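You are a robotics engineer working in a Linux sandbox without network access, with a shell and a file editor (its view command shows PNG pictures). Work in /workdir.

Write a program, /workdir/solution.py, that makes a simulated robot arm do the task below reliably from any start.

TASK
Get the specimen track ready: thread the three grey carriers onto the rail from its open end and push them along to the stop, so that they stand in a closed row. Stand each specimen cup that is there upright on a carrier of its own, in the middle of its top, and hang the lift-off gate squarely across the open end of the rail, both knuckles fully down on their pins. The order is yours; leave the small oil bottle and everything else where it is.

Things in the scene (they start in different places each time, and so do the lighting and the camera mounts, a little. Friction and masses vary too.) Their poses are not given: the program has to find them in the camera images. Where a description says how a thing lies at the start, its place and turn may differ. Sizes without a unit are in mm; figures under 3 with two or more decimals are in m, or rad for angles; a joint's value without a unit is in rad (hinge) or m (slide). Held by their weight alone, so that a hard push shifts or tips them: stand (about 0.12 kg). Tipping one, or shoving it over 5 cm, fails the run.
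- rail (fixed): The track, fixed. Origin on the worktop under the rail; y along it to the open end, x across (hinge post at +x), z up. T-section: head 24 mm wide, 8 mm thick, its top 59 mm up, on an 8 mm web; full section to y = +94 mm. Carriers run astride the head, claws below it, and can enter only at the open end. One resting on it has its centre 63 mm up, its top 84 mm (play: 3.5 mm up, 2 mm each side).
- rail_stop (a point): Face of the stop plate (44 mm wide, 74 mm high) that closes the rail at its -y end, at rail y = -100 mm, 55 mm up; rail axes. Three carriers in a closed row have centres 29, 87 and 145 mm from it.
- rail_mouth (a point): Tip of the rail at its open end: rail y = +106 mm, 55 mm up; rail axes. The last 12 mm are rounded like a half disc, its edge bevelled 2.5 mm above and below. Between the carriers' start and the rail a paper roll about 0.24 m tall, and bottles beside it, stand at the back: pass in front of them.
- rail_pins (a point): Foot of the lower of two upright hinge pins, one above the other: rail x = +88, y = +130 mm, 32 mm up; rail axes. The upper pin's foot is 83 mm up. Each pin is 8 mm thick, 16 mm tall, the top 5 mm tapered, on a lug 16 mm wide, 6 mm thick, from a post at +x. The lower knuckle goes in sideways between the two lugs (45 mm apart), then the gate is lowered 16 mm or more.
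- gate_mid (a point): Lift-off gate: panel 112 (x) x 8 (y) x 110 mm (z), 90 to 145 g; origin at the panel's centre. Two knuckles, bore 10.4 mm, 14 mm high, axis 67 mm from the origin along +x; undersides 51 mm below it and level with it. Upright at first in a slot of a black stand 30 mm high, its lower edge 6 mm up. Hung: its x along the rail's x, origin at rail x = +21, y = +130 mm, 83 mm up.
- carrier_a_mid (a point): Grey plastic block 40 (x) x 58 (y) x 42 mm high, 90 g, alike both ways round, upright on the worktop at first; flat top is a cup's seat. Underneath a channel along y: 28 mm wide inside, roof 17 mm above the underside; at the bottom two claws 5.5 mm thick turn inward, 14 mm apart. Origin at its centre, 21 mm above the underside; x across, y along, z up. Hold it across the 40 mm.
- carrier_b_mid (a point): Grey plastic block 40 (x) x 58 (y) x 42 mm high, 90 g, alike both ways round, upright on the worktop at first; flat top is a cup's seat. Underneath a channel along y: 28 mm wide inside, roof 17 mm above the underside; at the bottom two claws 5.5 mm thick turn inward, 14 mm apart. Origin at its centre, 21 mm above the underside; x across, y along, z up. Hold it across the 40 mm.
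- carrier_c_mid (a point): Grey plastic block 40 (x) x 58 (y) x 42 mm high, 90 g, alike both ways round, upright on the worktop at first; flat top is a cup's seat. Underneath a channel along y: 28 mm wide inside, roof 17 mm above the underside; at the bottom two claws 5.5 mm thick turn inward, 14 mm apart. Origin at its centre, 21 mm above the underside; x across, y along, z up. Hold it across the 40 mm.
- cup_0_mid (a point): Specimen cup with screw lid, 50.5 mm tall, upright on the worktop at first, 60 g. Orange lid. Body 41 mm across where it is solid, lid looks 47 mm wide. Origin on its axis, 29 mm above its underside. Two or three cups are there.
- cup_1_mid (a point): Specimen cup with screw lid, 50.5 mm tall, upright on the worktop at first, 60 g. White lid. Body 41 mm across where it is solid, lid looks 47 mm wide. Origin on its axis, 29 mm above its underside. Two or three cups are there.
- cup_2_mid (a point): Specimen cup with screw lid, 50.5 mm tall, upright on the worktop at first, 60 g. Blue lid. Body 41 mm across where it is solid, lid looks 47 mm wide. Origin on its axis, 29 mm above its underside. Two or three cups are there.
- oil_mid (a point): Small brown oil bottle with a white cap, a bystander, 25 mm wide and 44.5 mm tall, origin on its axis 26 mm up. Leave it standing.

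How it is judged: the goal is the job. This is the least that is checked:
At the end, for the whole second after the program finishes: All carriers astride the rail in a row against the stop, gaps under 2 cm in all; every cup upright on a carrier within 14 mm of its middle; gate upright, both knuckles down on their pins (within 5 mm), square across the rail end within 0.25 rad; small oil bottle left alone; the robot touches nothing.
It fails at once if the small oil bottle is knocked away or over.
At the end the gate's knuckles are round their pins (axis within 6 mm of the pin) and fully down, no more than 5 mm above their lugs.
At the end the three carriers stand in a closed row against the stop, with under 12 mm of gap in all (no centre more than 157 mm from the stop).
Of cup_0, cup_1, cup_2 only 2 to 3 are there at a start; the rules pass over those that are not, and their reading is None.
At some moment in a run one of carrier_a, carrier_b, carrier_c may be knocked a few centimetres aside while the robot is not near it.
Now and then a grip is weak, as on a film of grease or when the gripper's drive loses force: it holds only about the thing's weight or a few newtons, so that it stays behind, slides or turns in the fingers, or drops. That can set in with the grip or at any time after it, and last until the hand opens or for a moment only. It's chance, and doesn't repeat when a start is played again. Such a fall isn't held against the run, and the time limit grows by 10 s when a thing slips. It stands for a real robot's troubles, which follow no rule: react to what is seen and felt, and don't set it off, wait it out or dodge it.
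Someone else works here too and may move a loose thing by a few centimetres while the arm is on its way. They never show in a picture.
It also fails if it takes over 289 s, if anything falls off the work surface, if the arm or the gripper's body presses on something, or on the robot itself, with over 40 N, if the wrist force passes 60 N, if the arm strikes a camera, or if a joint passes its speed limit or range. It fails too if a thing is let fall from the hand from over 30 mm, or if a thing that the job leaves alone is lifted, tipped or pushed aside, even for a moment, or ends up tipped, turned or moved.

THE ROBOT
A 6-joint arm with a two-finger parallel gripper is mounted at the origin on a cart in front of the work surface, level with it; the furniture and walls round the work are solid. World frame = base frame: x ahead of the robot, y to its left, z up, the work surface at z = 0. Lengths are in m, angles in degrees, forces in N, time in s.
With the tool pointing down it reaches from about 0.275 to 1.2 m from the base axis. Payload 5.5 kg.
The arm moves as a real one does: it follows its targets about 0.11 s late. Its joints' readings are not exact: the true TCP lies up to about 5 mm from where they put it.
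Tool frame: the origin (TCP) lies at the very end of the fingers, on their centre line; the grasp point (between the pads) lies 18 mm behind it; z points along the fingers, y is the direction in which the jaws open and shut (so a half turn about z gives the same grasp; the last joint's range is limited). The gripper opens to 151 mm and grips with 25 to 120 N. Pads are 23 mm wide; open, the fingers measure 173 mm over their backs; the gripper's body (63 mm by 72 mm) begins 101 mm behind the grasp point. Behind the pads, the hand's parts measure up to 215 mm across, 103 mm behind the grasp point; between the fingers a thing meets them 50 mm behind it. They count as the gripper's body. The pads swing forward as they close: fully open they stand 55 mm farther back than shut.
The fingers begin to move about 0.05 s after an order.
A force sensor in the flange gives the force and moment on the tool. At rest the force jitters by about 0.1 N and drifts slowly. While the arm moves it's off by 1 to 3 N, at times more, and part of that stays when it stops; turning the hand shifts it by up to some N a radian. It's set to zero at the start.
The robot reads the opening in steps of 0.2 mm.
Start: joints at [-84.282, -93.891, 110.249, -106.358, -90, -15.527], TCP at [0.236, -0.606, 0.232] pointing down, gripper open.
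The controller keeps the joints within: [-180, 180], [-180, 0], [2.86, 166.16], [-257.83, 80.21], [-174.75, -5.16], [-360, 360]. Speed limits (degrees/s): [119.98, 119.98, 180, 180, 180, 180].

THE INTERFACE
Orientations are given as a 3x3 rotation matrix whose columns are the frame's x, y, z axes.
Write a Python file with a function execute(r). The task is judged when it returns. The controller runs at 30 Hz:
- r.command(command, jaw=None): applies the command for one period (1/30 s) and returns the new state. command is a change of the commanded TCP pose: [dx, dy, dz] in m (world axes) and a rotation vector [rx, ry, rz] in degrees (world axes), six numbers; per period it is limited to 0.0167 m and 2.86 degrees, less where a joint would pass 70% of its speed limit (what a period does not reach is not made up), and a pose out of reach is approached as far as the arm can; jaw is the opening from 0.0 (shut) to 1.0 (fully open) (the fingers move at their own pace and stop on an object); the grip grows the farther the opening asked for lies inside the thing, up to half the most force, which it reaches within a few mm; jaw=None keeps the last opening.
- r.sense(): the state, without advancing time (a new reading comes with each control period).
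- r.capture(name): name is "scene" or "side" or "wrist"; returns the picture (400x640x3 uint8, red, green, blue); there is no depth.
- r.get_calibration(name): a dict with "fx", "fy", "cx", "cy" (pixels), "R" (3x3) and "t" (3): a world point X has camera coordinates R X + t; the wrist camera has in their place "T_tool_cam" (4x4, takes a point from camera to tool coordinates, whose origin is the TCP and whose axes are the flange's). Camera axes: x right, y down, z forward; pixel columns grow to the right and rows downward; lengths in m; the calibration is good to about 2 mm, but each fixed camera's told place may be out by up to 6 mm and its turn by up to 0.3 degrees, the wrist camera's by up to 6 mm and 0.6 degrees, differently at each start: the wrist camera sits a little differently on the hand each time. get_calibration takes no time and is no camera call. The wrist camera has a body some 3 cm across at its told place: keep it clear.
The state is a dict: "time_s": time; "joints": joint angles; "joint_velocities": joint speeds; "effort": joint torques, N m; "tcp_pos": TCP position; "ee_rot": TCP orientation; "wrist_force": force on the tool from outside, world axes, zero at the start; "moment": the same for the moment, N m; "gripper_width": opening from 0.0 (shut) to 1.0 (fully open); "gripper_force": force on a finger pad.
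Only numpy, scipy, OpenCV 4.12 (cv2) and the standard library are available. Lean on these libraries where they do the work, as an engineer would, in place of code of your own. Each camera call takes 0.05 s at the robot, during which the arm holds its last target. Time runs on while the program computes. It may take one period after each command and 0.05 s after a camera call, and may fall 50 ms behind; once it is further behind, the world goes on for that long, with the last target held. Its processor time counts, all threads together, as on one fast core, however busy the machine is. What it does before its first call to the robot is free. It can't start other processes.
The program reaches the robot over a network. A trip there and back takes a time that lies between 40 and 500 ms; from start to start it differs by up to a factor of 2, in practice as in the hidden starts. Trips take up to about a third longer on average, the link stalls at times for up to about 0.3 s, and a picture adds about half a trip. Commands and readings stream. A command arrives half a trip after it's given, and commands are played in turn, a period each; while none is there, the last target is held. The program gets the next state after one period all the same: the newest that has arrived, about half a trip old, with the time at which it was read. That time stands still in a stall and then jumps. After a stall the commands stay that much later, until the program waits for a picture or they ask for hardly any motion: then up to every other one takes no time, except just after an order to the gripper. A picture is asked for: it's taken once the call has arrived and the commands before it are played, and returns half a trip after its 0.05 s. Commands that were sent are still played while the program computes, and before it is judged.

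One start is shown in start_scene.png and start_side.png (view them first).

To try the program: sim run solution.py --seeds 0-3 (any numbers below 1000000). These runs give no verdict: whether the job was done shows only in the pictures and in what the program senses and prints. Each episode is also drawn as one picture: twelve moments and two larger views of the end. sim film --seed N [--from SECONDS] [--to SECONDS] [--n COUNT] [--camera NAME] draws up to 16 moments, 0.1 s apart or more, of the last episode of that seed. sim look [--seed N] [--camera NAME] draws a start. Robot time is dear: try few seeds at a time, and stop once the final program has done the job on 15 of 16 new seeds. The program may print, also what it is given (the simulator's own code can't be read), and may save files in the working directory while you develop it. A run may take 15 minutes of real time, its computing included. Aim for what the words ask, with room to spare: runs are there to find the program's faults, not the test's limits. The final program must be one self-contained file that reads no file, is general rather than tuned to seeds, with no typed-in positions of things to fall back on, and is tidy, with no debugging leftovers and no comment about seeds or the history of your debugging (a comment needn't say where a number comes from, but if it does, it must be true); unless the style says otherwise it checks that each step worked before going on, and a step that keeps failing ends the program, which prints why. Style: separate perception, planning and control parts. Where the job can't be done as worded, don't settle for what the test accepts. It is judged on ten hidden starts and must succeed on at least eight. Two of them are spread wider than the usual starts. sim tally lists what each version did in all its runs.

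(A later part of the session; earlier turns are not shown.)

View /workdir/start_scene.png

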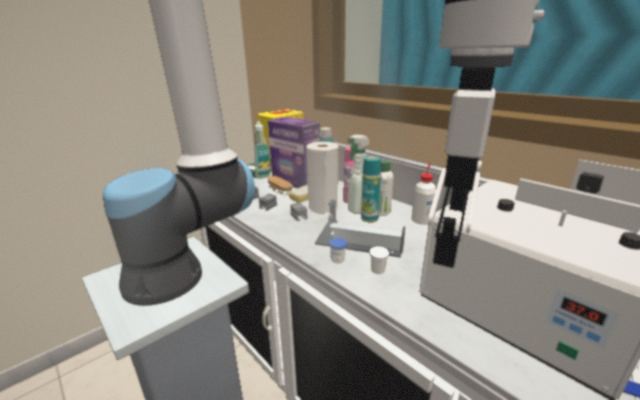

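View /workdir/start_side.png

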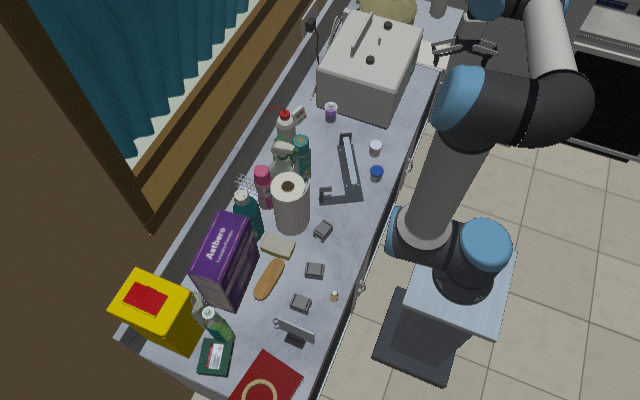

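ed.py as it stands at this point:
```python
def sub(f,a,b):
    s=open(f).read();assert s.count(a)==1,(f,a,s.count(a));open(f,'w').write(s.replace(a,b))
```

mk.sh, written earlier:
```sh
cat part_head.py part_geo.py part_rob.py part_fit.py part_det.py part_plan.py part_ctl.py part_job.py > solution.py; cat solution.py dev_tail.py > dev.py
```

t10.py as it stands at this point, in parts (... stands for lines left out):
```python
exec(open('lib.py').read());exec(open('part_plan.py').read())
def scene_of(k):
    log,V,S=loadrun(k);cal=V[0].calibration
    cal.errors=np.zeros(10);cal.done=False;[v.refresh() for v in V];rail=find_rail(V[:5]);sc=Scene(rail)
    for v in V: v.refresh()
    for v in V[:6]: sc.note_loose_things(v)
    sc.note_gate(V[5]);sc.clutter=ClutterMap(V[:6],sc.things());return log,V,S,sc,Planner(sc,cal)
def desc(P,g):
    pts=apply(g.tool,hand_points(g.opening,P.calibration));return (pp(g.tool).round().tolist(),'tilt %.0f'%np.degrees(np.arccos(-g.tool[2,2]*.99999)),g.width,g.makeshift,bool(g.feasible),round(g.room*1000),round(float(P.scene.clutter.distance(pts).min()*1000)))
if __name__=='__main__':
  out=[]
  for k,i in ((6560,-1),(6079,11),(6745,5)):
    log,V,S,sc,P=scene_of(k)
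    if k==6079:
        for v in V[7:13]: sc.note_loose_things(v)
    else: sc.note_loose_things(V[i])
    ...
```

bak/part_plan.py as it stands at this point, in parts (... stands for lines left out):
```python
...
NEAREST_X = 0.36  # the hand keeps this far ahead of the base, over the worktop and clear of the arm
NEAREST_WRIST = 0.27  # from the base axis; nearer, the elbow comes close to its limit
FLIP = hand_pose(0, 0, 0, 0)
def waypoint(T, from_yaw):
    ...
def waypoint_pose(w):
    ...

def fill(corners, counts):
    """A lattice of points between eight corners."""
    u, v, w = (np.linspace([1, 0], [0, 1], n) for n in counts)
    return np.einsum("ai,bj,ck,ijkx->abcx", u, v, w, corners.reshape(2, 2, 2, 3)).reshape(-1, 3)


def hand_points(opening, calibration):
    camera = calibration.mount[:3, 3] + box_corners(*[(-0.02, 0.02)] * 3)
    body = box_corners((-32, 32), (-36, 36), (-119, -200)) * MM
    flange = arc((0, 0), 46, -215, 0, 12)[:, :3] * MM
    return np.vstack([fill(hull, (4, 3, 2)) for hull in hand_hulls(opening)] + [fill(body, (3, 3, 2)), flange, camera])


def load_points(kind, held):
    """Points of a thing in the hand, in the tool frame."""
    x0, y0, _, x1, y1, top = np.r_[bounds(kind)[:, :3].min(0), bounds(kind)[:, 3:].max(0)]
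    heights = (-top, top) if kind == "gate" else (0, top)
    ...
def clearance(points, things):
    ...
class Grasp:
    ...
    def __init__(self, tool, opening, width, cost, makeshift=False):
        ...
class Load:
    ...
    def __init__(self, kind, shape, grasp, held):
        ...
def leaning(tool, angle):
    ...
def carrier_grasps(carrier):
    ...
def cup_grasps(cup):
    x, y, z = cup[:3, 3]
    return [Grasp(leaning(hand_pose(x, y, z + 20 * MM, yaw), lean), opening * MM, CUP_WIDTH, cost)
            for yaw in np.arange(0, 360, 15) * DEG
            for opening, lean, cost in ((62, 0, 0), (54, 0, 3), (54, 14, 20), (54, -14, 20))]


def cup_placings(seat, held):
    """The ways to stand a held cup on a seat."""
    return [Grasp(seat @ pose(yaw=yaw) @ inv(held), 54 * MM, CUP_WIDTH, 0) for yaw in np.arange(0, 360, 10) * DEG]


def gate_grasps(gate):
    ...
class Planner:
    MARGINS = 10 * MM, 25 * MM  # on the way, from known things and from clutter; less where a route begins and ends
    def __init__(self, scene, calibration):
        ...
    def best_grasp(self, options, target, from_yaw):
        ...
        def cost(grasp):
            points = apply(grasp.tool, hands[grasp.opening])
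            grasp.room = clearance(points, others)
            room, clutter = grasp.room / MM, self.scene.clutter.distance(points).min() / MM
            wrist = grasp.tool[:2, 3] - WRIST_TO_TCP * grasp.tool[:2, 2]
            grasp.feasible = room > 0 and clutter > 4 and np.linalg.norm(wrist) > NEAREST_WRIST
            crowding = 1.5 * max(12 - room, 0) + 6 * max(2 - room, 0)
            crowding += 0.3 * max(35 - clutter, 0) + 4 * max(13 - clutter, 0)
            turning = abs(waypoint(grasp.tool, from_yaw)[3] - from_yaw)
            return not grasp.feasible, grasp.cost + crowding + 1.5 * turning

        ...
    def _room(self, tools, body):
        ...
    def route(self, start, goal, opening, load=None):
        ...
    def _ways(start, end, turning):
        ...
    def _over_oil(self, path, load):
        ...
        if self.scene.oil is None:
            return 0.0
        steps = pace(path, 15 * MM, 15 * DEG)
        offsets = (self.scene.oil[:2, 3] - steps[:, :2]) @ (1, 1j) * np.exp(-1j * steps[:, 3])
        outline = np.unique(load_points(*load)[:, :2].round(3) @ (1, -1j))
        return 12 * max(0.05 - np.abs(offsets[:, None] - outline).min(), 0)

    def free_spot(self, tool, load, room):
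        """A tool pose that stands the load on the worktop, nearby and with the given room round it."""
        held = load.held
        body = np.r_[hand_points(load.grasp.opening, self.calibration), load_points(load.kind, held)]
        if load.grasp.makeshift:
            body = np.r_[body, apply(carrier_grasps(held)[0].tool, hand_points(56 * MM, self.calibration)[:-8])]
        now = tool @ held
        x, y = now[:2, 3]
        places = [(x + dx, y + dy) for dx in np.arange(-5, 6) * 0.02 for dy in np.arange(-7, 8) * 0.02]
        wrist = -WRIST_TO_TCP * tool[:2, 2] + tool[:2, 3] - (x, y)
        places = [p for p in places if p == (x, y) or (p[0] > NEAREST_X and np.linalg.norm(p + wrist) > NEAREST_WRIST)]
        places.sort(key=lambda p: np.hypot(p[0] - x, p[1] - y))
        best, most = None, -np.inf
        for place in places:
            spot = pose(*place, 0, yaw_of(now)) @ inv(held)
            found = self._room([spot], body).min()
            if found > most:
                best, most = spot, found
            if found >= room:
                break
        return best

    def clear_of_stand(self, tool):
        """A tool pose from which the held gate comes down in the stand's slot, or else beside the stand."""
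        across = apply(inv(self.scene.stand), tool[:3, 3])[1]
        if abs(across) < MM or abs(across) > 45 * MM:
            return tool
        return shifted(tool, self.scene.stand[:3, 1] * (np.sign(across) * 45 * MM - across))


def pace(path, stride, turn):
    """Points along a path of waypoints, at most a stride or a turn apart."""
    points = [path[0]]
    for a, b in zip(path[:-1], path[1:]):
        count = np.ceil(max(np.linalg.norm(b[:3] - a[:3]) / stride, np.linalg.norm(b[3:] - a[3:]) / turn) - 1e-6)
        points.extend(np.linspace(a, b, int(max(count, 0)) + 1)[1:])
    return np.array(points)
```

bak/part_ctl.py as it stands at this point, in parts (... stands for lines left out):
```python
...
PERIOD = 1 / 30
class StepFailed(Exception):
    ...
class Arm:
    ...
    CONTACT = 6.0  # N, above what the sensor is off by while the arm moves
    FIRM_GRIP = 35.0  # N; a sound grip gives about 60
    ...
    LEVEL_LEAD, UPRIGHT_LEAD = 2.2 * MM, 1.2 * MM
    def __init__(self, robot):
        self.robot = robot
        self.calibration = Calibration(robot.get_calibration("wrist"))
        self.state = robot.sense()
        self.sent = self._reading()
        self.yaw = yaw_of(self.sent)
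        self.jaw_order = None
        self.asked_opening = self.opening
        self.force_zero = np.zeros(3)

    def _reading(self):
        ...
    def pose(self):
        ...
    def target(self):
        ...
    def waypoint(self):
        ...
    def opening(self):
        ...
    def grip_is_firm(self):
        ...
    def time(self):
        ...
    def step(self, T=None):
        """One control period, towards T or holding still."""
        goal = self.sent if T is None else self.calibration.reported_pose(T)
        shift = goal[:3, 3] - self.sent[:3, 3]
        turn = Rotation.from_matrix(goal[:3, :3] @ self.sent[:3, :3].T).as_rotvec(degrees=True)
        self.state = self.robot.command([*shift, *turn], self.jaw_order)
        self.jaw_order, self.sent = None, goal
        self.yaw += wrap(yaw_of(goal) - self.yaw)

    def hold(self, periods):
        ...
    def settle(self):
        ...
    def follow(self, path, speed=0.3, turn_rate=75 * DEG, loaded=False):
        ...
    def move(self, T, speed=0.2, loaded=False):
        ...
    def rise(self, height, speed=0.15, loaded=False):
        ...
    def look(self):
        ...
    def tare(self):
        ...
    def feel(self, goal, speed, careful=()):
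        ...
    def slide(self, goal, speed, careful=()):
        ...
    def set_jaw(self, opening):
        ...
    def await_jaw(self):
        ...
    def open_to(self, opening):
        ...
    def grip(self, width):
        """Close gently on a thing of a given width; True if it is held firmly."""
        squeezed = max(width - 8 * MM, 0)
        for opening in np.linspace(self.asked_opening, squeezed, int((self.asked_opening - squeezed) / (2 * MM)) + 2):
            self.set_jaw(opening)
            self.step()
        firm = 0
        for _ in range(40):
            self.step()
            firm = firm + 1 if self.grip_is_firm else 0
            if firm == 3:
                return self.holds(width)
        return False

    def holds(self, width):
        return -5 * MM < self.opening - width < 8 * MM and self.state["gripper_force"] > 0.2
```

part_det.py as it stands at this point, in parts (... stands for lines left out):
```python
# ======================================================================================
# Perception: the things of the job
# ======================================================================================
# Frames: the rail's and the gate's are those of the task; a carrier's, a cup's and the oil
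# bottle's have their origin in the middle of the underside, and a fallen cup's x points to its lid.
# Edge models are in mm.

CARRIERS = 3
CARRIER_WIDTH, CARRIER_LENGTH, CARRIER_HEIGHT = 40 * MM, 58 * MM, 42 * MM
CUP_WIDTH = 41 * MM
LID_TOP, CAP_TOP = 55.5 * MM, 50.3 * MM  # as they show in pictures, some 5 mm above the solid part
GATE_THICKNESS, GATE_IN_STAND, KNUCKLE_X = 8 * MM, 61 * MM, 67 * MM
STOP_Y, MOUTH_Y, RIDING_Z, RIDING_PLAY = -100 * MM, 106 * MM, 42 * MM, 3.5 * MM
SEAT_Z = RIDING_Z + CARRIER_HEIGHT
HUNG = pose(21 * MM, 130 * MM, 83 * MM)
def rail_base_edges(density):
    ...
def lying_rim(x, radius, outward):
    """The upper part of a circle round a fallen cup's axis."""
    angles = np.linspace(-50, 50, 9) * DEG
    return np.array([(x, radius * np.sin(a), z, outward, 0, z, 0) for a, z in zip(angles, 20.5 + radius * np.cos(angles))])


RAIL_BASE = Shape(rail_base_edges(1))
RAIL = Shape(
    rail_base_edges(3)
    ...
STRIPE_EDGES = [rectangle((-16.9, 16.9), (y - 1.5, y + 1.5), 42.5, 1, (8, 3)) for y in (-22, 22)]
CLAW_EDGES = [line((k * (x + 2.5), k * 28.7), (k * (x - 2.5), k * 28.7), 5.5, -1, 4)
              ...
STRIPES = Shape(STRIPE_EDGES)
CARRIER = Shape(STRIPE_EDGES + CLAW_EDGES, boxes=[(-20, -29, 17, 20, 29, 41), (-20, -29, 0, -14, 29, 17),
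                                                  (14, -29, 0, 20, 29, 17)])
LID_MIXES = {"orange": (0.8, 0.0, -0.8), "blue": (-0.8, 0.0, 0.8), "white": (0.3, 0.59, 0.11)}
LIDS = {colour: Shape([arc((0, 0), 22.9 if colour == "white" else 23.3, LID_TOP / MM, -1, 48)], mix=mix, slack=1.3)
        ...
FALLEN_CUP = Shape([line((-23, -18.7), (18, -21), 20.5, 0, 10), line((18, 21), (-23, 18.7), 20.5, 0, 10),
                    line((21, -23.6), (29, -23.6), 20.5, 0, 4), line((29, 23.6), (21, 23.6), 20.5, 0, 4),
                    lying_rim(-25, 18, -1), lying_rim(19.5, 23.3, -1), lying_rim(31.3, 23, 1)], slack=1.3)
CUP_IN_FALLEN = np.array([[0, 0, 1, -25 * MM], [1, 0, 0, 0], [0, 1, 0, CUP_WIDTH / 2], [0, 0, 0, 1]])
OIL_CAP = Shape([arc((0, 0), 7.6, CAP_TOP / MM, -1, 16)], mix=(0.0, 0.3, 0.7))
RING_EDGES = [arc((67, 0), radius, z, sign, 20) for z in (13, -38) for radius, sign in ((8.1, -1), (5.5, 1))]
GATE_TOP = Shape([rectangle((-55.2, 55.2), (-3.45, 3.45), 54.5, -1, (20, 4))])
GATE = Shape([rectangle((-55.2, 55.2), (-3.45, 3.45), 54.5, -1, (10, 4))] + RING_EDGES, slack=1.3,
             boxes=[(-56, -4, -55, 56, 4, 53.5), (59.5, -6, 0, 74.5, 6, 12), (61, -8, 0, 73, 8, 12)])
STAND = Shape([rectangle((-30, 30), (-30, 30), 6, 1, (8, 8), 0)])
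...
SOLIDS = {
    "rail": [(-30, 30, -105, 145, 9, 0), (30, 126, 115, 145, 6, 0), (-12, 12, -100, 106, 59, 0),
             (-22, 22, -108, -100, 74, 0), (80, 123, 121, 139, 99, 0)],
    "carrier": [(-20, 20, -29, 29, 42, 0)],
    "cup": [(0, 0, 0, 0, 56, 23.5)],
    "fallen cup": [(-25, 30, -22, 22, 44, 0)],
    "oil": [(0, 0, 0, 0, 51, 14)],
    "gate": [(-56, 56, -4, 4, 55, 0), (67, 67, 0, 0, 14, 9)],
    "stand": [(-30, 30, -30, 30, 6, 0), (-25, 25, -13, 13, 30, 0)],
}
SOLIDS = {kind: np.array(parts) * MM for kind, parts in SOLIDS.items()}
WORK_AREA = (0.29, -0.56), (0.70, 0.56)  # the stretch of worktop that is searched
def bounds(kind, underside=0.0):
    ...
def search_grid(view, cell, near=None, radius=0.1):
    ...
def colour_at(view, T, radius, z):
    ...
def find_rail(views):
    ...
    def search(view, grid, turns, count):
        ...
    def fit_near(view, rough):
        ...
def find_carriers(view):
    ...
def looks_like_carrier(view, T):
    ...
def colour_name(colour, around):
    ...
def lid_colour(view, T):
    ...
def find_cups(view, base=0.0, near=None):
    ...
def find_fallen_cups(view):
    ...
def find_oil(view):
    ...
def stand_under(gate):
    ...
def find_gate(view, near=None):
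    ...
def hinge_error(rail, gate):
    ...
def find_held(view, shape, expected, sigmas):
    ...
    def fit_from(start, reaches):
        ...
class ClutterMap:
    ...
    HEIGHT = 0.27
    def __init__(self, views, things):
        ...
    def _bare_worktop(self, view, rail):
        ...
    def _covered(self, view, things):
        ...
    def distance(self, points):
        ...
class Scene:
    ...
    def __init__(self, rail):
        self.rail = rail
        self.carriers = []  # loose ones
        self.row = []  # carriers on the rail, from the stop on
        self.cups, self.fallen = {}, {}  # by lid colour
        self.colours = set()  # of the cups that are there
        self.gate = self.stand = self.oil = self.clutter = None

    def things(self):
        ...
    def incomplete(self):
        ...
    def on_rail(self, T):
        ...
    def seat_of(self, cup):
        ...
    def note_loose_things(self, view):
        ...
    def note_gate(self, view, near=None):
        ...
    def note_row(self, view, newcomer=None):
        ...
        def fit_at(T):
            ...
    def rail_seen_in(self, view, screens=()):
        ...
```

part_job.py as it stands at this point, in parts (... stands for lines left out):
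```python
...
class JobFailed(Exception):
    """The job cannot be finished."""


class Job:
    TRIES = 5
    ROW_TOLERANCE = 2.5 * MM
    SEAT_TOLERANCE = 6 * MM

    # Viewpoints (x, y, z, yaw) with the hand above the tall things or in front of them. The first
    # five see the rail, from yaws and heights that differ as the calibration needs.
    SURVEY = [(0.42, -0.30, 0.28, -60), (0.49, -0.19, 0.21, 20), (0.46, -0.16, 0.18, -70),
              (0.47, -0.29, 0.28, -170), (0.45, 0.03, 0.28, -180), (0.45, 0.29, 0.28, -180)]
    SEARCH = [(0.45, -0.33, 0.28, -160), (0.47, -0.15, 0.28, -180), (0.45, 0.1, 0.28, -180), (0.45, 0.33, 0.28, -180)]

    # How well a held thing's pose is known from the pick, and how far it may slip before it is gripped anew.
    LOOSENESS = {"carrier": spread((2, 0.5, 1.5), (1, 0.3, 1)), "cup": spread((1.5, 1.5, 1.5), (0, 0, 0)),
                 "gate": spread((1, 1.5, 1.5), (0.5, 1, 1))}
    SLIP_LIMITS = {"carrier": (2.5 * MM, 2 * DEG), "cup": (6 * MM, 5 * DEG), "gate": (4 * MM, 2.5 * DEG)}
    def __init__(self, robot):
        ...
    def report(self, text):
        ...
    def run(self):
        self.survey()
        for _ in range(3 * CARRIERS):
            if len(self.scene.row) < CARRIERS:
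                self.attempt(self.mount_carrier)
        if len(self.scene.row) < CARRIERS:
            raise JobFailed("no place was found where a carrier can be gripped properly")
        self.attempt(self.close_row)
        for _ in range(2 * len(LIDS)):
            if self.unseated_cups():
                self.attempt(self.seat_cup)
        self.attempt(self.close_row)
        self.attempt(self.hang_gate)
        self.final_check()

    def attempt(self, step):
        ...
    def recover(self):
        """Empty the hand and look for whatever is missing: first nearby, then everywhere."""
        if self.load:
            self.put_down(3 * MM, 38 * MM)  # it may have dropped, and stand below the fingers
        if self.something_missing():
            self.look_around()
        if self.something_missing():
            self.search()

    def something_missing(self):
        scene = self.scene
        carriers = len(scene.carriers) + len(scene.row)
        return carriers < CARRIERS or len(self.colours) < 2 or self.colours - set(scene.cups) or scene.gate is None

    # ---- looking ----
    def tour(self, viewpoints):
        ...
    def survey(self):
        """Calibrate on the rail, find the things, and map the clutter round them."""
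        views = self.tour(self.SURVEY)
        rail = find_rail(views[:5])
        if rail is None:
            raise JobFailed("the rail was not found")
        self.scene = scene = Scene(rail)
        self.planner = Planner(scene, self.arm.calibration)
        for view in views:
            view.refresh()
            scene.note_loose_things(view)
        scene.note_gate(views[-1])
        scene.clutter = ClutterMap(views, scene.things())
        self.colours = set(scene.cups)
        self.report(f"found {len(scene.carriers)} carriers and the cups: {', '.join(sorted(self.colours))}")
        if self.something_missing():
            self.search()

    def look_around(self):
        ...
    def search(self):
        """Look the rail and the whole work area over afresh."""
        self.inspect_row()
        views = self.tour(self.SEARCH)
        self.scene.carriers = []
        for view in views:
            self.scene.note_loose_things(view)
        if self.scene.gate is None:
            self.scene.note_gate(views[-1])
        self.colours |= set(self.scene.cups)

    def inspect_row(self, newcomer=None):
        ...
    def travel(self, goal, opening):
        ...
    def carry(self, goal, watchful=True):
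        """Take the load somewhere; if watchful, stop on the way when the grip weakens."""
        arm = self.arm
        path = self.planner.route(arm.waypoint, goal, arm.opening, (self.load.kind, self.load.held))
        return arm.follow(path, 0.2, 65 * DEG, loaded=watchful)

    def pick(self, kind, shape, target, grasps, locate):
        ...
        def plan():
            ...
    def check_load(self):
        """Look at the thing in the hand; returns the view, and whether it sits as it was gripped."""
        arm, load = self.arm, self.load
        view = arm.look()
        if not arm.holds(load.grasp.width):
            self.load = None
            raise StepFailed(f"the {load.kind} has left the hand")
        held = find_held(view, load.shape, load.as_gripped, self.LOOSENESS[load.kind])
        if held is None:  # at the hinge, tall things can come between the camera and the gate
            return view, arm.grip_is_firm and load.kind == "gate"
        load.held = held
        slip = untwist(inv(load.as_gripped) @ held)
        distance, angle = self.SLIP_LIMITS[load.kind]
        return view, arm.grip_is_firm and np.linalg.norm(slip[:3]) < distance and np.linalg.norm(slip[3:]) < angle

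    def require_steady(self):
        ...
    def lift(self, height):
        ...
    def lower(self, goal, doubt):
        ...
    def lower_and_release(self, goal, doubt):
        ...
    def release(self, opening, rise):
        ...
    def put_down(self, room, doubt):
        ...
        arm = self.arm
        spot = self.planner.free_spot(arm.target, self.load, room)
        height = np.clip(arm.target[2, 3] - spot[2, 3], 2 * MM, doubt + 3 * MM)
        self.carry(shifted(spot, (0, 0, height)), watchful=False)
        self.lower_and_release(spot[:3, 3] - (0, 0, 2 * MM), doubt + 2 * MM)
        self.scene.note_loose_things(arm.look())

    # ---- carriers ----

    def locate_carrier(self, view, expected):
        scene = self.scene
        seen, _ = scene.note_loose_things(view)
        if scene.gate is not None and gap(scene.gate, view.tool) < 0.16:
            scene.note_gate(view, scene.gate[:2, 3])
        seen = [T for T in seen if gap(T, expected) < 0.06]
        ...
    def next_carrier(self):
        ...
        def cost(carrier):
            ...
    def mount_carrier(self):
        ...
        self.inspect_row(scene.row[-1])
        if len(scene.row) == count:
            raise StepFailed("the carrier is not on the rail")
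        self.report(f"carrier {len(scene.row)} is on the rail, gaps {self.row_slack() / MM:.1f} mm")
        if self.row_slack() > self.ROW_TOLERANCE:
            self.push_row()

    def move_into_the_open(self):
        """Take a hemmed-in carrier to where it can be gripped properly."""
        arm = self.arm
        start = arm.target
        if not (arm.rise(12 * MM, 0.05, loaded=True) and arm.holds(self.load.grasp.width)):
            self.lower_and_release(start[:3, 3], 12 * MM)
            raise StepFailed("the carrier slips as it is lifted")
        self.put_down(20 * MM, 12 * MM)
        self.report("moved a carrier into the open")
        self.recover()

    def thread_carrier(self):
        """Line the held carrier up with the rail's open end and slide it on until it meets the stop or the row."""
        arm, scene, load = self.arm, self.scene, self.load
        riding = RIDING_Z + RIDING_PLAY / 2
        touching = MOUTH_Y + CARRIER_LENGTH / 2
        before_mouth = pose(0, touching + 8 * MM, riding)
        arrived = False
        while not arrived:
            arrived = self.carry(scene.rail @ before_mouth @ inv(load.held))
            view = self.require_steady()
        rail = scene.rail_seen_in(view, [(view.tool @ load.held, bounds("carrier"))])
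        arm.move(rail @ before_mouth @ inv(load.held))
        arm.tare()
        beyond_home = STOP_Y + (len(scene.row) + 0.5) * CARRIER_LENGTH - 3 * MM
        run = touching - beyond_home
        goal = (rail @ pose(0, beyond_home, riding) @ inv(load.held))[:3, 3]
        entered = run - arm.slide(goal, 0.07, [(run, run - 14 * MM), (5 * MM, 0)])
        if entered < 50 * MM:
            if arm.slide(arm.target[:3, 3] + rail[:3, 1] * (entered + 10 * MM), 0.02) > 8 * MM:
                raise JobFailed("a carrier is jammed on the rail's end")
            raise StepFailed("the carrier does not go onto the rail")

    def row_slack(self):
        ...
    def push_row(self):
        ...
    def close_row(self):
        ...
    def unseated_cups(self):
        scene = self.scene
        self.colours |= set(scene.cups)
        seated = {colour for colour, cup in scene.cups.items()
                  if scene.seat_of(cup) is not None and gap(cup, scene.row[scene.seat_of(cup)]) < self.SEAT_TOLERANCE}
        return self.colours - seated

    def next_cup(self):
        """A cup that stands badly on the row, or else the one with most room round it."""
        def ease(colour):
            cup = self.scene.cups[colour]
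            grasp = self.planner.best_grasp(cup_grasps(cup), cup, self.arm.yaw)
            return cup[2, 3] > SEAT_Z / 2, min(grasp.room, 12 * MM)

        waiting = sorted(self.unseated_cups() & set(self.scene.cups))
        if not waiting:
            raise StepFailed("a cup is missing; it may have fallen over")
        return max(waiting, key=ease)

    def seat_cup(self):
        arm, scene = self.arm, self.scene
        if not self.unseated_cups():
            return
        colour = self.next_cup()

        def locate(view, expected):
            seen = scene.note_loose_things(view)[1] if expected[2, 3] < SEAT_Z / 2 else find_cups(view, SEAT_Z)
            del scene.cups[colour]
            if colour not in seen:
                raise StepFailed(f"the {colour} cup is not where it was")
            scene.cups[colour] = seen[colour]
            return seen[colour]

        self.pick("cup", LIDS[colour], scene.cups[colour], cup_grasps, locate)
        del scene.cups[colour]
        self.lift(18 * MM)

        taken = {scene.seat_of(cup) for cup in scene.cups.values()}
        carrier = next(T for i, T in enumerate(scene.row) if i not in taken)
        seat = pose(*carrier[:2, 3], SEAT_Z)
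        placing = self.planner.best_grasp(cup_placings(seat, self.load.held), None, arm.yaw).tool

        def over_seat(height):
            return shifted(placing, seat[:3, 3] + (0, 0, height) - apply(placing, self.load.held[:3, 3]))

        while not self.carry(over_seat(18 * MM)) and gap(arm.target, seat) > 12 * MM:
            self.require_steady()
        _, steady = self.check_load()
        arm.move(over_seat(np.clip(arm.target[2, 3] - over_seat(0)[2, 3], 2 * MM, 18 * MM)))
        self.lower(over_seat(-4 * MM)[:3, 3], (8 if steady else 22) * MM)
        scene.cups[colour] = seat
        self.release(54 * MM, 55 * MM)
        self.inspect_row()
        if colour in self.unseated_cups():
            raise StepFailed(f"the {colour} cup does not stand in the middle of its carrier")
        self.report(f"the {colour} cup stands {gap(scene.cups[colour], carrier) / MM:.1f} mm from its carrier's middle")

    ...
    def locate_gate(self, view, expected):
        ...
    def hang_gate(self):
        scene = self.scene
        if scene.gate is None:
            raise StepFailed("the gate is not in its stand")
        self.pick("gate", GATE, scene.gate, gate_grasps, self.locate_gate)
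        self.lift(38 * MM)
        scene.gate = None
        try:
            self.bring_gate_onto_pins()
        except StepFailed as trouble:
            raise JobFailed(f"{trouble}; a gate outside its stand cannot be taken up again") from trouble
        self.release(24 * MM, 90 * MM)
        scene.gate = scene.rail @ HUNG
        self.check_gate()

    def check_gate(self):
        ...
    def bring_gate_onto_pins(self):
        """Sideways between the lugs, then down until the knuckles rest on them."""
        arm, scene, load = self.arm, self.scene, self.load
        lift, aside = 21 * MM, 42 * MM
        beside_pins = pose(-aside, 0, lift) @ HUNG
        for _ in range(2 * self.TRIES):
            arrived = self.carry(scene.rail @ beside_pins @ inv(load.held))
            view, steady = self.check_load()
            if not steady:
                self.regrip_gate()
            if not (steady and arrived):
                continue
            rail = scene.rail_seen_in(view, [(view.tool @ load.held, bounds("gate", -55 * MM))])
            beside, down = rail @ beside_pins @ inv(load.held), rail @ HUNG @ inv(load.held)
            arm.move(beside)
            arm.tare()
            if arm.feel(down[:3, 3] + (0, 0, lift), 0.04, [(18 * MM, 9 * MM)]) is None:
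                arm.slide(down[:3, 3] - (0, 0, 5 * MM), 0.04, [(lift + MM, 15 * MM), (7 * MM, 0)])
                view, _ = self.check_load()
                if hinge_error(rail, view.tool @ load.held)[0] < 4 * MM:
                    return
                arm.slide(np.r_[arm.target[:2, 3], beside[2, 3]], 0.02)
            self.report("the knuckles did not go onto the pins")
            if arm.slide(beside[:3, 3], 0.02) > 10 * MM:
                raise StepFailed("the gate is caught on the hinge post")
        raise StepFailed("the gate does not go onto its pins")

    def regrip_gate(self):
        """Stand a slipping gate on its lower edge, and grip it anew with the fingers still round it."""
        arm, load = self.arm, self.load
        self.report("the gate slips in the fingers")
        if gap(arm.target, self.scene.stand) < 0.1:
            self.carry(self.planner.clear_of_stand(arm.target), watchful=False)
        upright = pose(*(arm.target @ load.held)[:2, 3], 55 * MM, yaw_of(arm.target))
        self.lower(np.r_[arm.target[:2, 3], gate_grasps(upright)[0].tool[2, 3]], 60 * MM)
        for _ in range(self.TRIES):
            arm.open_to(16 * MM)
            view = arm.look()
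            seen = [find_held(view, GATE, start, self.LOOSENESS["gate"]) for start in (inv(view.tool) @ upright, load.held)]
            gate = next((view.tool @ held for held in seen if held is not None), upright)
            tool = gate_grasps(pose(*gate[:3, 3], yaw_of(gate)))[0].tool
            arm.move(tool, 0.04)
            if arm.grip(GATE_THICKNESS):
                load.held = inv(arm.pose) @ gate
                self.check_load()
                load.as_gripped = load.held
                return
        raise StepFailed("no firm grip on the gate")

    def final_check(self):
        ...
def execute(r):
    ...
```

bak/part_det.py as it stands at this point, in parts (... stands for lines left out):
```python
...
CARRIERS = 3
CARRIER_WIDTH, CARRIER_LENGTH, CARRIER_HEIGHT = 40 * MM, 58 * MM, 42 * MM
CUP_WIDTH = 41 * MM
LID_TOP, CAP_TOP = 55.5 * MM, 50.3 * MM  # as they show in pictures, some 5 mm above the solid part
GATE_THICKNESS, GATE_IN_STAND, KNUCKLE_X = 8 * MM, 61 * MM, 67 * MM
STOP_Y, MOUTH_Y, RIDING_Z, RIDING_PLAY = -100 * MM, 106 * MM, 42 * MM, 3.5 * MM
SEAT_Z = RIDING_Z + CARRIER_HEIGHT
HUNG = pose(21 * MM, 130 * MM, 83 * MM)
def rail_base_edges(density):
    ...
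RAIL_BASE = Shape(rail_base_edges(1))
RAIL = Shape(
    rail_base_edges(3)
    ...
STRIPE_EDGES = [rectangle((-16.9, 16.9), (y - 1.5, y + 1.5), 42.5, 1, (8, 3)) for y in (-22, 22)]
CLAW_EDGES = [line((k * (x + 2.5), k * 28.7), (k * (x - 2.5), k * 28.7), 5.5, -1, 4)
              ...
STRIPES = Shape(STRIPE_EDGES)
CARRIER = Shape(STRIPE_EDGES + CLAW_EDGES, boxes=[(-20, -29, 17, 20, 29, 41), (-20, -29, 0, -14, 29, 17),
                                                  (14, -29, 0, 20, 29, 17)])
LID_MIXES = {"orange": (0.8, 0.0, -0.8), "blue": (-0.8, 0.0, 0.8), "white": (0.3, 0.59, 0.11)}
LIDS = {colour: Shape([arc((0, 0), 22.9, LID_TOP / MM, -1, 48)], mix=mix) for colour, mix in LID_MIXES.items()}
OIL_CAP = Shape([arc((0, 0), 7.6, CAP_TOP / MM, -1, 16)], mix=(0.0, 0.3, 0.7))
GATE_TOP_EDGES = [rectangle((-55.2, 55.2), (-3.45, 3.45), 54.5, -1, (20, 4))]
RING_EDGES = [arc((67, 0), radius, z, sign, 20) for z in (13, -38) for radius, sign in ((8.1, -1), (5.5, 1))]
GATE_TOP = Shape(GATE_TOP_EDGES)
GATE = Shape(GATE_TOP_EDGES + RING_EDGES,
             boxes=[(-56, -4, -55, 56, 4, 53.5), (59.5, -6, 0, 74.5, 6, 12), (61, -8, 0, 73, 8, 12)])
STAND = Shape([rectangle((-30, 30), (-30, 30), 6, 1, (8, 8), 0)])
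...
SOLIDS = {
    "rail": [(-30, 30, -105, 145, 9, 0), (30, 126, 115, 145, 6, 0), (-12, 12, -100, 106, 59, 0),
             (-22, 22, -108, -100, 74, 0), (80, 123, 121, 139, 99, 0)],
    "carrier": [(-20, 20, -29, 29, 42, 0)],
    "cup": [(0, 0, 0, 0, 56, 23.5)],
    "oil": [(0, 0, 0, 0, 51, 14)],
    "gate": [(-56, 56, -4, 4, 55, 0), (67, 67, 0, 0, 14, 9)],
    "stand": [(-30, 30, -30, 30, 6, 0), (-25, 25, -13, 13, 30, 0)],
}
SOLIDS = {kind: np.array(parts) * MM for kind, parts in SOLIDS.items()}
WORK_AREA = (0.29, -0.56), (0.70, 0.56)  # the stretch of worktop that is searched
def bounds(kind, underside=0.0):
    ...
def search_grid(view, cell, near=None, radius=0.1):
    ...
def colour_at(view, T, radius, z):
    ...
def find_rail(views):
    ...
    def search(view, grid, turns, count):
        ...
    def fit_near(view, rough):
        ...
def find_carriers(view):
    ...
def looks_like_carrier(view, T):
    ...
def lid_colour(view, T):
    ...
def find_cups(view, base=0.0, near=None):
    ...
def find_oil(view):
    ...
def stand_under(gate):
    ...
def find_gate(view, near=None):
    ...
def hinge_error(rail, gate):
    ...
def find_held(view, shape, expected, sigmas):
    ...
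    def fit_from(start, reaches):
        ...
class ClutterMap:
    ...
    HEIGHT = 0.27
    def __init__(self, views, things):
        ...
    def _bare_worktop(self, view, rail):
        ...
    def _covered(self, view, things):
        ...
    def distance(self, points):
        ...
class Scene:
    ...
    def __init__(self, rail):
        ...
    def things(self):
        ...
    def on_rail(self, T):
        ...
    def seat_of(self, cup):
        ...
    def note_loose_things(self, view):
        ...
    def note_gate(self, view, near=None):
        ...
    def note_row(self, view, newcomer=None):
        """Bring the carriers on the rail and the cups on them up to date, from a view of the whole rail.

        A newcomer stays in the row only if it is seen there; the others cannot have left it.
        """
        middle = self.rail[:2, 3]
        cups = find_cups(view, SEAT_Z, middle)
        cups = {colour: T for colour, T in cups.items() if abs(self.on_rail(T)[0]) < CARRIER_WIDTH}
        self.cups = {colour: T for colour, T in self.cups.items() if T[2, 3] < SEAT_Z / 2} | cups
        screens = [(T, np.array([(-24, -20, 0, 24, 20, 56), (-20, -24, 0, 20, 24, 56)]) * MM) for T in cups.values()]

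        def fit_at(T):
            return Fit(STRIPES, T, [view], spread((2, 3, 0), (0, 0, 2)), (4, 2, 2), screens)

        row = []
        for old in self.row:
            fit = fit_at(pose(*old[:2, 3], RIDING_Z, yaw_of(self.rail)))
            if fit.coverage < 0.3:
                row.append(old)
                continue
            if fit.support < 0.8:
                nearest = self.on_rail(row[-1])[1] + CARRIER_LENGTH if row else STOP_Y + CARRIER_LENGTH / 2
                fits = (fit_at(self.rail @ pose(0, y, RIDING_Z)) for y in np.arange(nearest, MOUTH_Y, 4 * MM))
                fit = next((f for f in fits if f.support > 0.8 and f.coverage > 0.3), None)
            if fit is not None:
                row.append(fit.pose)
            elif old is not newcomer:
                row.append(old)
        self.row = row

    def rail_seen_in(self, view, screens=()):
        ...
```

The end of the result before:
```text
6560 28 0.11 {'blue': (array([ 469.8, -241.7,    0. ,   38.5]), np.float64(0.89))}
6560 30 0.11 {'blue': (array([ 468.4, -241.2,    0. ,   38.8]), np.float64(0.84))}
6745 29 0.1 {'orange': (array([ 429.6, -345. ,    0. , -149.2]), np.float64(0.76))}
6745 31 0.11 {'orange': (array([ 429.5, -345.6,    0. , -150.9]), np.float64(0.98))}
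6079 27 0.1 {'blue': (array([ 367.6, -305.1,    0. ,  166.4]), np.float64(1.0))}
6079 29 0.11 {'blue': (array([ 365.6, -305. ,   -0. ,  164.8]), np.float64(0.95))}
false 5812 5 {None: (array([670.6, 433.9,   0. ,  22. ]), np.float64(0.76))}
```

```bash
cd /workdir && python3 - <<'E'
from ed import sub
P='part_plan.py';J='part_job.py';C='part_ctl.py'
sub(P,'''def hand_points(opening, calibration):
    camera = calibration.mount[:3, 3] + box_corners(*[(-0.02, 0.02)] * 3)
    body = box_corners((-32, 32), (-36, 36), (-119, -200)) * MM
    flange = arc((0, 0), 46, -215, 0, 12)[:, :3] * MM
    return np.vstack([fill(hull, (4, 3, 2)) for hull in hand_hulls(opening)] + [fill(body, (3, 3, 2)), flange, camera])
''','''def hand_points(opening, calibration=None):
    """Points of the hand and the wrist in the tool frame, and of the camera if its calibration is given."""
    parts = [fill(hull, (4, 3, 2)) for hull in hand_hulls(opening)]
    parts.append(fill(box_corners((-32, 32), (-36, 36), (-119, -200)) * MM, (3, 3, 2)))
    parts += [arc((0, 0), radius, z, 0, 12)[:, :3] * MM for radius, z in ((46, -215), (46, -300), (55, -400))]
    if calibration is not None:
        parts.append(calibration.mount[:3, 3] + box_corners(*[(-0.02, 0.02)] * 3))
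    return np.vstack(parts)


def within_reach(tool):
    return np.linalg.norm(tool[:2, 3] - WRIST_TO_TCP * tool[:2, 2]) > NEAREST_WRIST
''')
sub(P,'''            wrist = grasp.tool[:2, 3] - WRIST_TO_TCP * grasp.tool[:2, 2]
            grasp.feasible = room > 0 and (clutter > 4 or len(options) == 1) and np.linalg.norm(wrist) > NEAREST_WRIST
''','''            grasp.feasible = room > 0 and (clutter > 4 or len(options) == 1) and within_reach(grasp.tool)
''')
sub(P,'''def cup_placings(seat, held):''','''def righting_tool(fallen, lean):
    """A tool pose across a fallen cup, leaning over its lid or, for a negative angle, away from it."""
    return leaning(fallen @ hand_pose(0, 0, 9 * MM, np.pi), lean)


def fallen_cup_grasps(fallen):
    """Leaning halfway over the lid, to tip the cup up, if it lies along the worktop; else any way across it."""
    options = [Grasp(leaning(fallen @ hand_pose(along * MM, 0, 10 * MM, turn), lean), opening * MM, CUP_WIDTH,
                     20 + 0.3 * abs(lean) + 0.4 * abs(along) + tightness, makeshift=True)
               for turn in (0, np.pi) for lean in (0, -20, 20) for along in (0, -10, 10)
               for opening, tightness in ((62, 0), (53, 3))]
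    if fallen[1, 0] > 0.95:
        options.append(Grasp(righting_tool(fallen, 45), 58 * MM, CUP_WIDTH, 0))
    return options


def cup_placings(seat, held):''')
a=open(P).read();i=a.index('    def free_spot');j=a.index('        best, most = None')
a=a[:i]+'''    def free_spot(self, tool, load, room):
        """A tool pose that stands the load on the worktop, nearby and with the given room round it.

        After a makeshift grasp that room is also left for the proper one.
        """
        held = load.held
        now = tool @ held
        yaw, later = yaw_of(now), []
        if load.grasp.makeshift and load.kind == "carrier":
            later = [apply(carrier_grasps(held)[0].tool, hand_points(56 * MM))]
        elif load.grasp.makeshift:
            yaw = np.pi / 2
            later = [apply(righting_tool(held, lean), hand_points(58 * MM, self.calibration)) for lean in (45, -45)]
        body = np.vstack([hand_points(load.grasp.opening, self.calibration), load_points(load.kind, held), *later])
        x, y = now[:2, 3]
        places = [(x + dx, y + dy) for dx in np.arange(-6, 7) * 0.02 for dy in np.arange(-20, 21) * 0.02]
        places = [p for p in places if p == (x, y) or (NEAREST_X < p[0] and abs(p[1]) < WORK_AREA[1][1])]
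        places.sort(key=lambda p: np.hypot(p[0] - x, p[1] - y))
'''+a[j:]
open(P,'w').write(a)
sub(P,'''        for place in places:
            spot = pose(*place, 0, yaw_of(now)) @ inv(held)
            found''','''        for spot in filter(within_reach, (pose(*place, 0, yaw) @ inv(held) for place in places)):
            found''')
sub(P,'''    def clear_of_stand(self, tool):''','''    def first_low_spot(self, tool, goal, load):
        """The first tool pose on the way to a low goal, and at its height, with room for the load; else None."""
        way = goal[:3, 3] - tool[:3, 3]
        spots = [shifted(tool, way * (share, share, 1)) for share in np.linspace(0, 0.5, 26)]
        free = self._room(spots, load_points(load.kind, load.held)).min(1) > 12 * MM
        return spots[free.argmax()] if free.any() else None

    def clear_of_stand(self, tool):''')
sub(P,'''    """Points along a path of waypoints, at most a stride or a turn apart."""''','''    """Points along a path of waypoints, at most a stride or a turn apart. Tilting swings the arm, and counts double."""''')
sub(P,'''        count = np.ceil(max(np.linalg.norm(b[:3] - a[:3]) / stride, np.linalg.norm(b[3:] - a[3:]) / turn) - 1e-6)
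''','''        change = (b - a) / np.r_[stride, stride, stride, turn, [turn / 2] * 3]
        count = np.ceil(max(np.linalg.norm(change[:3]), np.linalg.norm(change[3:])) - 1e-6)
''')
# control
sub(C,'''        self.force_zero = np.zeros(3)
''','''        self.force_zero = np.zeros(3)
        self.grip_faltered = False  # at any time since the last grip
''')
sub(C,'''        self.jaw_order, self.sent = None, goal
''','''        self.jaw_order, self.sent = None, goal
        self.grip_faltered |= not self.grip_is_firm
''')
sub(C,'''            if firm == 3:
''','''            if firm == 3:
                self.grip_faltered = False
''')
sub(C,''' < 8 * MM and self.state["gripper_force"] > 0.2''',''' < 8 * MM''')
# job
sub(J,'''        self.colours = set()  # of the cups that are there
''','')
sub(J,'''        for _ in range(2 * len(LIDS)):
            if self.unseated_cups():
                self.attempt(self.seat_cup)
''','''        for _ in range(4 * len(LIDS)):
            if self.unseated_cups():
                self.attempt(self.seat_cup)
        if self.unseated_cups():
            raise JobFailed("a cup does not come to stand on its carrier")
''')
sub(J,'''        if self.something_missing():
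            self.look_around()
        if self.something_missing():
            self.search()

    def something_missing(self):
        scene = self.scene
        carriers = len(scene.carriers) + len(scene.row)
        return carriers < CARRIERS or len(self.colours) < 2 or self.colours - set(scene.cups) or scene.gate is None
''','''        if self.scene.incomplete():
            self.look_around()
        if self.scene.incomplete():
            self.search()
''')
sub(J,'''        self.colours = set(scene.cups)
        self.report(f"found {len(scene.carriers)} carriers and the cups: {', '.join(sorted(self.colours))}")
        if self.something_missing():''','''        self.report(f"found {len(scene.carriers)} carriers and the cups: {', '.join(sorted(scene.colours))}")
        if scene.incomplete():''')
sub(J,'''        self.colours |= set(self.scene.cups)

''','''
''')
sub(J,'''        self.colours |= set(scene.cups)
''','')
sub(J,'return self.colours - seated','return scene.colours - seated')
sub(J,'''        return arm.follow(path, 0.2, 65 * DEG, loaded=watchful)''','''        return arm.follow(path, 0.13 if self.load.kind == "gate" else 0.2, 65 * DEG, loaded=watchful)''')
sub(J,'''            return view, arm.grip_is_firm and load.kind == "gate"''','''            return view, load.kind == "gate" and not arm.grip_faltered''')
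a=open(J).read();i=a.index('    def move_into_the_open');j=a.index('    def thread_carrier')
a=a[:i]+a[j:]
a=a.replace('''    # ---- carriers ----
''','''    def move_into_the_open(self):
        """Take a thing just gripped to where it can be gripped properly, and find it again there."""
        arm, kind = self.arm, self.load.kind
        start = arm.target
        if not (arm.rise(18 * MM, 0.06, loaded=True) and arm.holds(self.load.grasp.width)):
            self.lower_and_release(start[:3, 3], 18 * MM)
            raise StepFailed(f"the {kind} slips as it is lifted")
        self.put_down(20 * MM, 12 * MM)
        self.report(f"put a {kind} down in the open")
        self.recover()

    # ---- carriers ----
''')
open(J,'w').write(a)
sub(J,'''        """A cup that stands badly on the row, or else the one with most room round it."""''','''        """A cup that stands badly on the row, or else the upright one with most room round it; else None."""''')
sub(J,'''        waiting = sorted(self.unseated_cups() & set(self.scene.cups))
        if not waiting:
            raise StepFailed("a cup is missing; it may have fallen over")
        return max(waiting, key=ease)
''','''        return max(sorted(self.unseated_cups() & set(self.scene.cups)), key=ease, default=None)

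    def right_cup(self):
        """Tip a fallen cup up, or as a first step lay it down where and how that can be done."""
        scene = self.scene
        if not scene.fallen:
            raise StepFailed("a cup is missing")
        colour = min(scene.fallen)

        def locate(view, _):
            del scene.fallen[colour]
            scene.note_loose_things(view)
            if colour not in scene.fallen:
                raise StepFailed(f"the fallen {colour} cup is not where it was")
            return scene.fallen[colour]

        self.pick("fallen cup", FALLEN_CUP, scene.fallen[colour], fallen_cup_grasps, locate)
        del scene.fallen[colour]
        if not self.load.grasp.makeshift:
            self.load.kind, self.load.held = "cup", self.load.held @ CUP_IN_FALLEN
        self.move_into_the_open()
''')
sub(J,'''        colour = self.next_cup()
''','''        colour = self.next_cup()
        if colour is None:
            return self.right_cup()
''')
sub(J,'self.lift(38 * MM)','self.lift(34 * MM)')
sub(J,'''            arrived = self.carry(scene.rail @ beside_pins @ inv(load.held))
            view, steady''','''            arrived = self.carry_gate(scene.rail @ beside_pins @ inv(load.held))
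            view, steady''')
sub(J,'''    def regrip_gate(self):''','''    def carry_gate(self, goal):
        """Carry the gate just above the worktop, so that a sliding gate comes to stand between the fingers."""
        arm = self.arm
        if gap(arm.target, goal) > 0.05:
            low_goal = shifted(goal, (0, 0, GATE_CARRIED - (goal @ self.load.held)[2, 3]))
            spot = self.planner.first_low_spot(arm.target, low_goal, self.load)
            if spot is not None and not (self.carry(spot) and self.carry(low_goal)):
                return False
        return self.carry(goal)

    def regrip_gate(self):''')
sub(J,'GATE_CARRIED','self.GATE_CARRIED')
sub(J,'''    SEAT_TOLERANCE = 6 * MM
''','''    SEAT_TOLERANCE = 6 * MM
    GATE_CARRIED = 73 * MM  # height of its centre, which is 55 mm above its lower edge
''')
sub('part_det.py','''        self.cups = {colour: T for colour, T in self.cups.items() if T[2, 3] < SEAT_Z / 2} | cups
''','''        self.cups = {colour: T for colour, T in self.cups.items() if T[2, 3] < SEAT_Z / 2} | cups
        self.colours.update(cups)
''')
E
sh mk.sh; cat > t15.py <<'E'
exec(open('t10.py').read().split("if __name__")[0])
np.set_printoptions(precision=0)
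def show(p): return np.round(p*np.r_[1000,1000,1000,[57.3]*4]).astype(int).tolist()
for k,i in ((6560,28),(6745,29),(6079,27)):
    log,V,S,sc,P=scene_of(k)
    sc.row=[sc.rail@pose(0,STOP_Y+(n+.5)*CARRIER_LENGTH,RIDING_Z) for n in range(3)];sc.carriers=[]
    col=[c for c in find_fallen_cups(V[i])][0];sc.cups={};sc.note_loose_things(V[i]);print(k,list(sc.cups),list(sc.fallen),sc.carriers)
    T=sc.fallen.pop(col)
    for n in range(2):
        g=P.best_grasp(fallen_cup_grasps(T),T,-1);print(desc(P,g),'low',apply(g.tool,hand_points(g.opening,P.calibration))[:,2].min()*1000)
        L=Load('fallen cup',None,g,inv(g.tool)@T)
        if not g.makeshift: L.kind='cup';L.held=L.held@CUP_IN_FALLEN
        up=shifted(g.tool,(0,0,.018));t=time.process_time();s=P.free_spot(up,L,.02);T=s@L.held
        p=P.route(waypoint(up,-1),shifted(s,(0,0,.015)),.041,(L.kind,L.held));print(round(time.process_time()-t,2),pp(T),show(p))
        print(' lowest load',min(apply(waypoint_pose(w),load_points(L.kind,L.held))[:,2].min() for w in pace(p,.01,.05))*1000)
for k in (9706,3530,589,5649,8299,1794,3561,5812):
    log,V,S,sc,P=scene_of(k)
    sc.row=[sc.rail@pose(0,STOP_Y+(n+.5)*CARRIER_LENGTH,RIDING_Z) for n in range(3)];sc.carriers=[];sc.cups={str(n):pose(*T[:2,3],SEAT_Z) for n,T in enumerate(sc.row)}
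    g=P.best_grasp(gate_grasps(sc.gate),sc.gate,-1);L=Load('gate',None,g,inv(g.tool)@sc.gate);sc.gate=None;up=shifted(g.tool,(0,0,.034))
    goal=sc.rail@pose(-.042,0,.021)@HUNG@inv(L.held);low=shifted(goal,(0,0,.073-(goal@L.held)[2,3]));s=P.first_low_spot(up,low,L);print(k,g.feasible)
    w=waypoint(up,0)
    for G in ([s,low,goal] if s is not None else [goal]):
        p=P.route(w,G,.008,(L.kind,L.held));w=p[-1];print('   ',show(p*1)and np.round(p[:,:4]*[1000,1000,1000,57.3]).astype(int).tolist(),P._room(map(waypoint_pose,pace(p,.005,.05)),np.r_[hand_points(.008,P.calibration),load_points('gate',L.held)]).min(0)*1000)
E
python3 t15.py; python3 t10.py | tail -15
```

```text
6560 ['white'] ['blue'] []
([470.0, -242.0, 10.0, -141.0], 'tilt 0', 0.041, True, True, 17, 105) low 16.25042409586525
0.09 [ 390. -142.    0.   90.] [[470, -242, 28, -141, 0, 0, 0], [470, -242, 28, -141, 0, 0, 0], [390, -142, 28, -90, 0, 0, 0], [390, -142, 25, -90, 0, 0, 0]]
 lowest load 15.000000000000002
([390.0, -152.0, 13.0, -90.0], 'tilt 45', 0.041, False, True, 38, 93) low 8.816356002288918
0.02 [ 370. -147.    0.  180.] [[390, -152, 31, -90, 0, -45, 0], [390, -152, 31, -90, 0, -45, 0], [370, -139, 31, -90, 0, 45, 0], [370, -139, 30, -90, 0, 45, 0]]
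 lowest load 9.02704781857742
6745 ['white'] ['orange'] []
([430.0, -345.0, 10.0, 31.0], 'tilt 0', 0.041, True, True, 1, 69) low 14.516558936854647
0.33 [ 370. -125.    0.   90.] [[430, -345, 28, 31, 0, 0, 0], [430, -345, 98, 31, 0, 0, 0], [400, -301, 98, 7, 0, 0, 0], [400, -169, 98, -66, 0, 0, 0], [370, -125, 98, -90, 0, 0, 0], [370, -125, 25, -90, 0, 0, 0]]
 lowest load 15.0
([370.0, -135.0, 13.0, -90.0], 'tilt 45', 0.041, False, True, 43, 114) low 8.816356002288918
0.04 [370. -30.   0. 180.] [[370, -135, 31, -90, 0, -45, 0], [370, -135, 31, -90, 0, -45, 0], [370, -23, 31, -90, 0, 45, 0], [370, -23, 30, -90, 0, 45, 0]]
 lowest load 9.027047818577428
6079 ['orange', 'white'] ['blue'] []
([368.0, -305.0, 10.0, -14.0], 'tilt 0', 0.041, True, True, 69, 114) low 16.250424122620167
0.08 [ 368. -145.    0.   90.] [[368, -305, 28, -14, 0, 0, 0], [368, -305, 28, -14, 0, 0, 0], [360, -273, 28, -29, 0, 0, 0], [360, -177, 28, -75, 0, 0, 0], [368, -145, 28, -90, 0, 0, 0], [368, -145, 25, -90, 0, 0, 0]]
 lowest load 15.000000000000002
([368.0, -155.0, 13.0, -90.0], 'tilt 45', 0.041, False, True, 25, 114) low 8.816356002288918
0.01 [ 368. -150.    0.  180.] [[368, -155, 31, -90, 0, -45, 0], [368, -155, 31, -90, 0, -45, 0], [368, -143, 31, -90, 0, 45, 0], [368, -143, 30, -90, 0, 45, 0]]
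 lowest load 9.027047818577442
9706 True
    [[461, 406, 98, -7], [461, 406, 98, -7], [463, 363, 98, -7], [463, 363, 76, -7]] [10.  9.]
    [[463, 363, 76, -7], [463, 363, 88, -7], [440, 264, 88, -61], [440, -34, 88, -43], [482, -133, 88, 24], [482, -133, 76, 24]] [ 9. 14.]
    [[482, -133, 76, 24], [482, -133, 107, 24], [482, -133, 107, 24], [482, -133, 107, 24]] [ 9. 27.]
3530 True
    [[417, 364, 98, 5], [417, 364, 98, 5], [417, 321, 98, 5], [417, 321, 76, 5]] [10. 13.]
    [[417, 321, 76, 5], [417, 321, 121, 5], [400, 222, 121, 11], [400, -75, 121, 31], [415, -174, 121, 37], [415, -174, 76, 37]] [ 9. 13.]
    [[415, -174, 76, 37], [415, -174, 107, 37], [415, -174, 107, 37], [415, -174, 107, 37]] [ 9. 86.]
589 True
    [[428, 390, 98, 13], [428, 390, 98, 13], [430, 345, 98, 13], [430, 345, 76, 13]] [10. 25.]
    [[430, 345, 76, 13], [430, 345, 121, 13], [420, 241, 121, 18], [420, -72, 121, 30], [454, -176, 121, 35], [454, -176, 76, 35]] [ 9. 28.]
    [[454, -176, 76, 35], [454, -176, 107, 35], [454, -176, 107, 35], [454, -176, 107, 35]] [ 9. 44.]
5649 True
    [[404, 338, 98, -11], [404, 338, 98, -11], [404, 293, 98, -11], [404, 293, 76, -11]] [10. 22.]
    [[404, 293, 76, -11], [404, 293, 121, -11], [380, 189, 121, -1], [380, -122, 121, 28], [402, -226, 121, 37], [402, -226, 76, 37]] [ 9. 22.]
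    [[402, -226, 76, 37], [402, -226, 107, 37], [402, -226, 107, 37], [402, -226, 107, 37]] [ 9. 99.]
8299 True
    [[456, 398, 98, -7], [456, 398, 98, -7], [456, 364, 98, -7], [456, 364, 76, -7]] [10.  5.]
    [[456, 364, 76, -7], [456, 364, 101, -7], [420, 255, 101, -58], [420, -71, 101, -30], [452, -179, 101, 39], [452, -179, 76, 39]] [9. 5.]
    [[452, -179, 76, 39], [452, -179, 107, 39], [452, -179, 107, 39], [452, -179, 107, 39]] [ 9. 55.]
1794 True
    [[441, 401, 98, 4], [441, 401, 98, 4], [441, 356, 98, 4], [441, 356, 76, 4]] [10. 15.]
    [[441, 356, 76, 4], [441, 356, 121, 4], [420, 253, 121, 11], [420, -57, 121, 30], [442, -160, 121, 37], [442, -160, 76, 37]] [ 9. 18.]
    [[442, -160, 76, 37], [442, -160, 107, 37], [442, -160, 107, 37], [442, -160, 107, 37]] [ 9. 58.]
3561 True
    [[437, 352, 98, 13], [437, 352, 98, 13], [437, 308, 98, 13], [437, 308, 76, 13]] [10.  8.]
    [[437, 308, 76, 13], [437, 308, 121, 13], [436, -200, 121, 33], [436, -200, 76, 33]] [9. 8.]
    [[436, -200, 76, 33], [436, -200, 107, 33], [436, -200, 107, 33], [436, -200, 107, 33]] [ 9. 63.]
5812 True
    [[472, 388, 98, 16], [472, 388, 98, 16], [473, 347, 98, 16], [473, 347, 76, 16]] [10. 21.]
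    [[473, 347, 76, 16], [473, 347, 121, 16], [400, 275, 121, 18], [400, 60, 121, 21], [480, -132, 121, 24], [480, -132, 76, 24]] [ 9. 24.]
    [[480, -132, 76, 24], [480, -132, 107, 24], [480, -132, 107, 24], [480, -132, 107, 24]] [ 9. 33.]
  infeasible [518.  70.   0. 140.] ([514.0, 73.0, 18.0, 140.0], 'tilt 14', 0.058, True, False, 93, -15)
  infeasible [518.  70.   0. 160.] ([518.0, 70.0, 21.0, -20.0], 'tilt 37', 0.058, True, False, 66, 3)
  infeasible [516.  90.   0.  20.] ([514.0, 89.0, 19.0, 20.0], 'tilt 26', 0.058, True, False, 73, -3)
  infeasible [524.  90.   0.  40.] ([524.0, 90.0, 16.0, 130.0], 'tilt 0', 0.04, False, False, 117, -24)
  infeasible [518.  90.   0.  60.] ([513.0, 93.0, 21.0, -30.0], 'tilt 37', 0.04, True, False, 60, 3)
  infeasible [518.  90.   0. 120.] ([513.0, 87.0, 21.0, 30.0], 'tilt 37', 0.04, True, False, 62, 3)
  infeasible [514.  90.   0. 140.] ([518.0, 95.0, 16.0, -130.0], 'tilt 0', 0.04, False, False, 110, -19)
  infeasible [512. 110.   0.  40.] ([508.0, 114.0, 21.0, -50.0], 'tilt 37', 0.04, True, False, 78, -6)
81
6079 [515.  21.  -0.  10.] ([510.0, 20.0, 18.0, -170.0], 'tilt 14', 0.058, True, True, 35, 13) 0.07
6079 [380.  47.  -0. 148.] ([380.0, 47.0, 16.0, -122.0], 'tilt 0', 0.04, False, True, 49, 87) 0.07
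6079 [465. 278.   0.   2.] ([465.0, 278.0, 16.0, -88.0], 'tilt 0', 0.04, False, True, 30, 15) 0.069
6745 [465. 214.   0.  89.] ([459.0, 214.0, 16.0, 179.0], 'tilt 0', 0.04, False, True, 14, 33) 0.066
6745 [467. 132.   0. 125.] ([467.0, 132.0, 16.0, -145.0], 'tilt 0', 0.04, False, True, 21, 23) 0.065
6745 [473.   6.   0.   5.] ([476.0, 6.0, 18.0, -175.0], 'tilt 14', 0.058, True, True, 26, 51) 0.065
```

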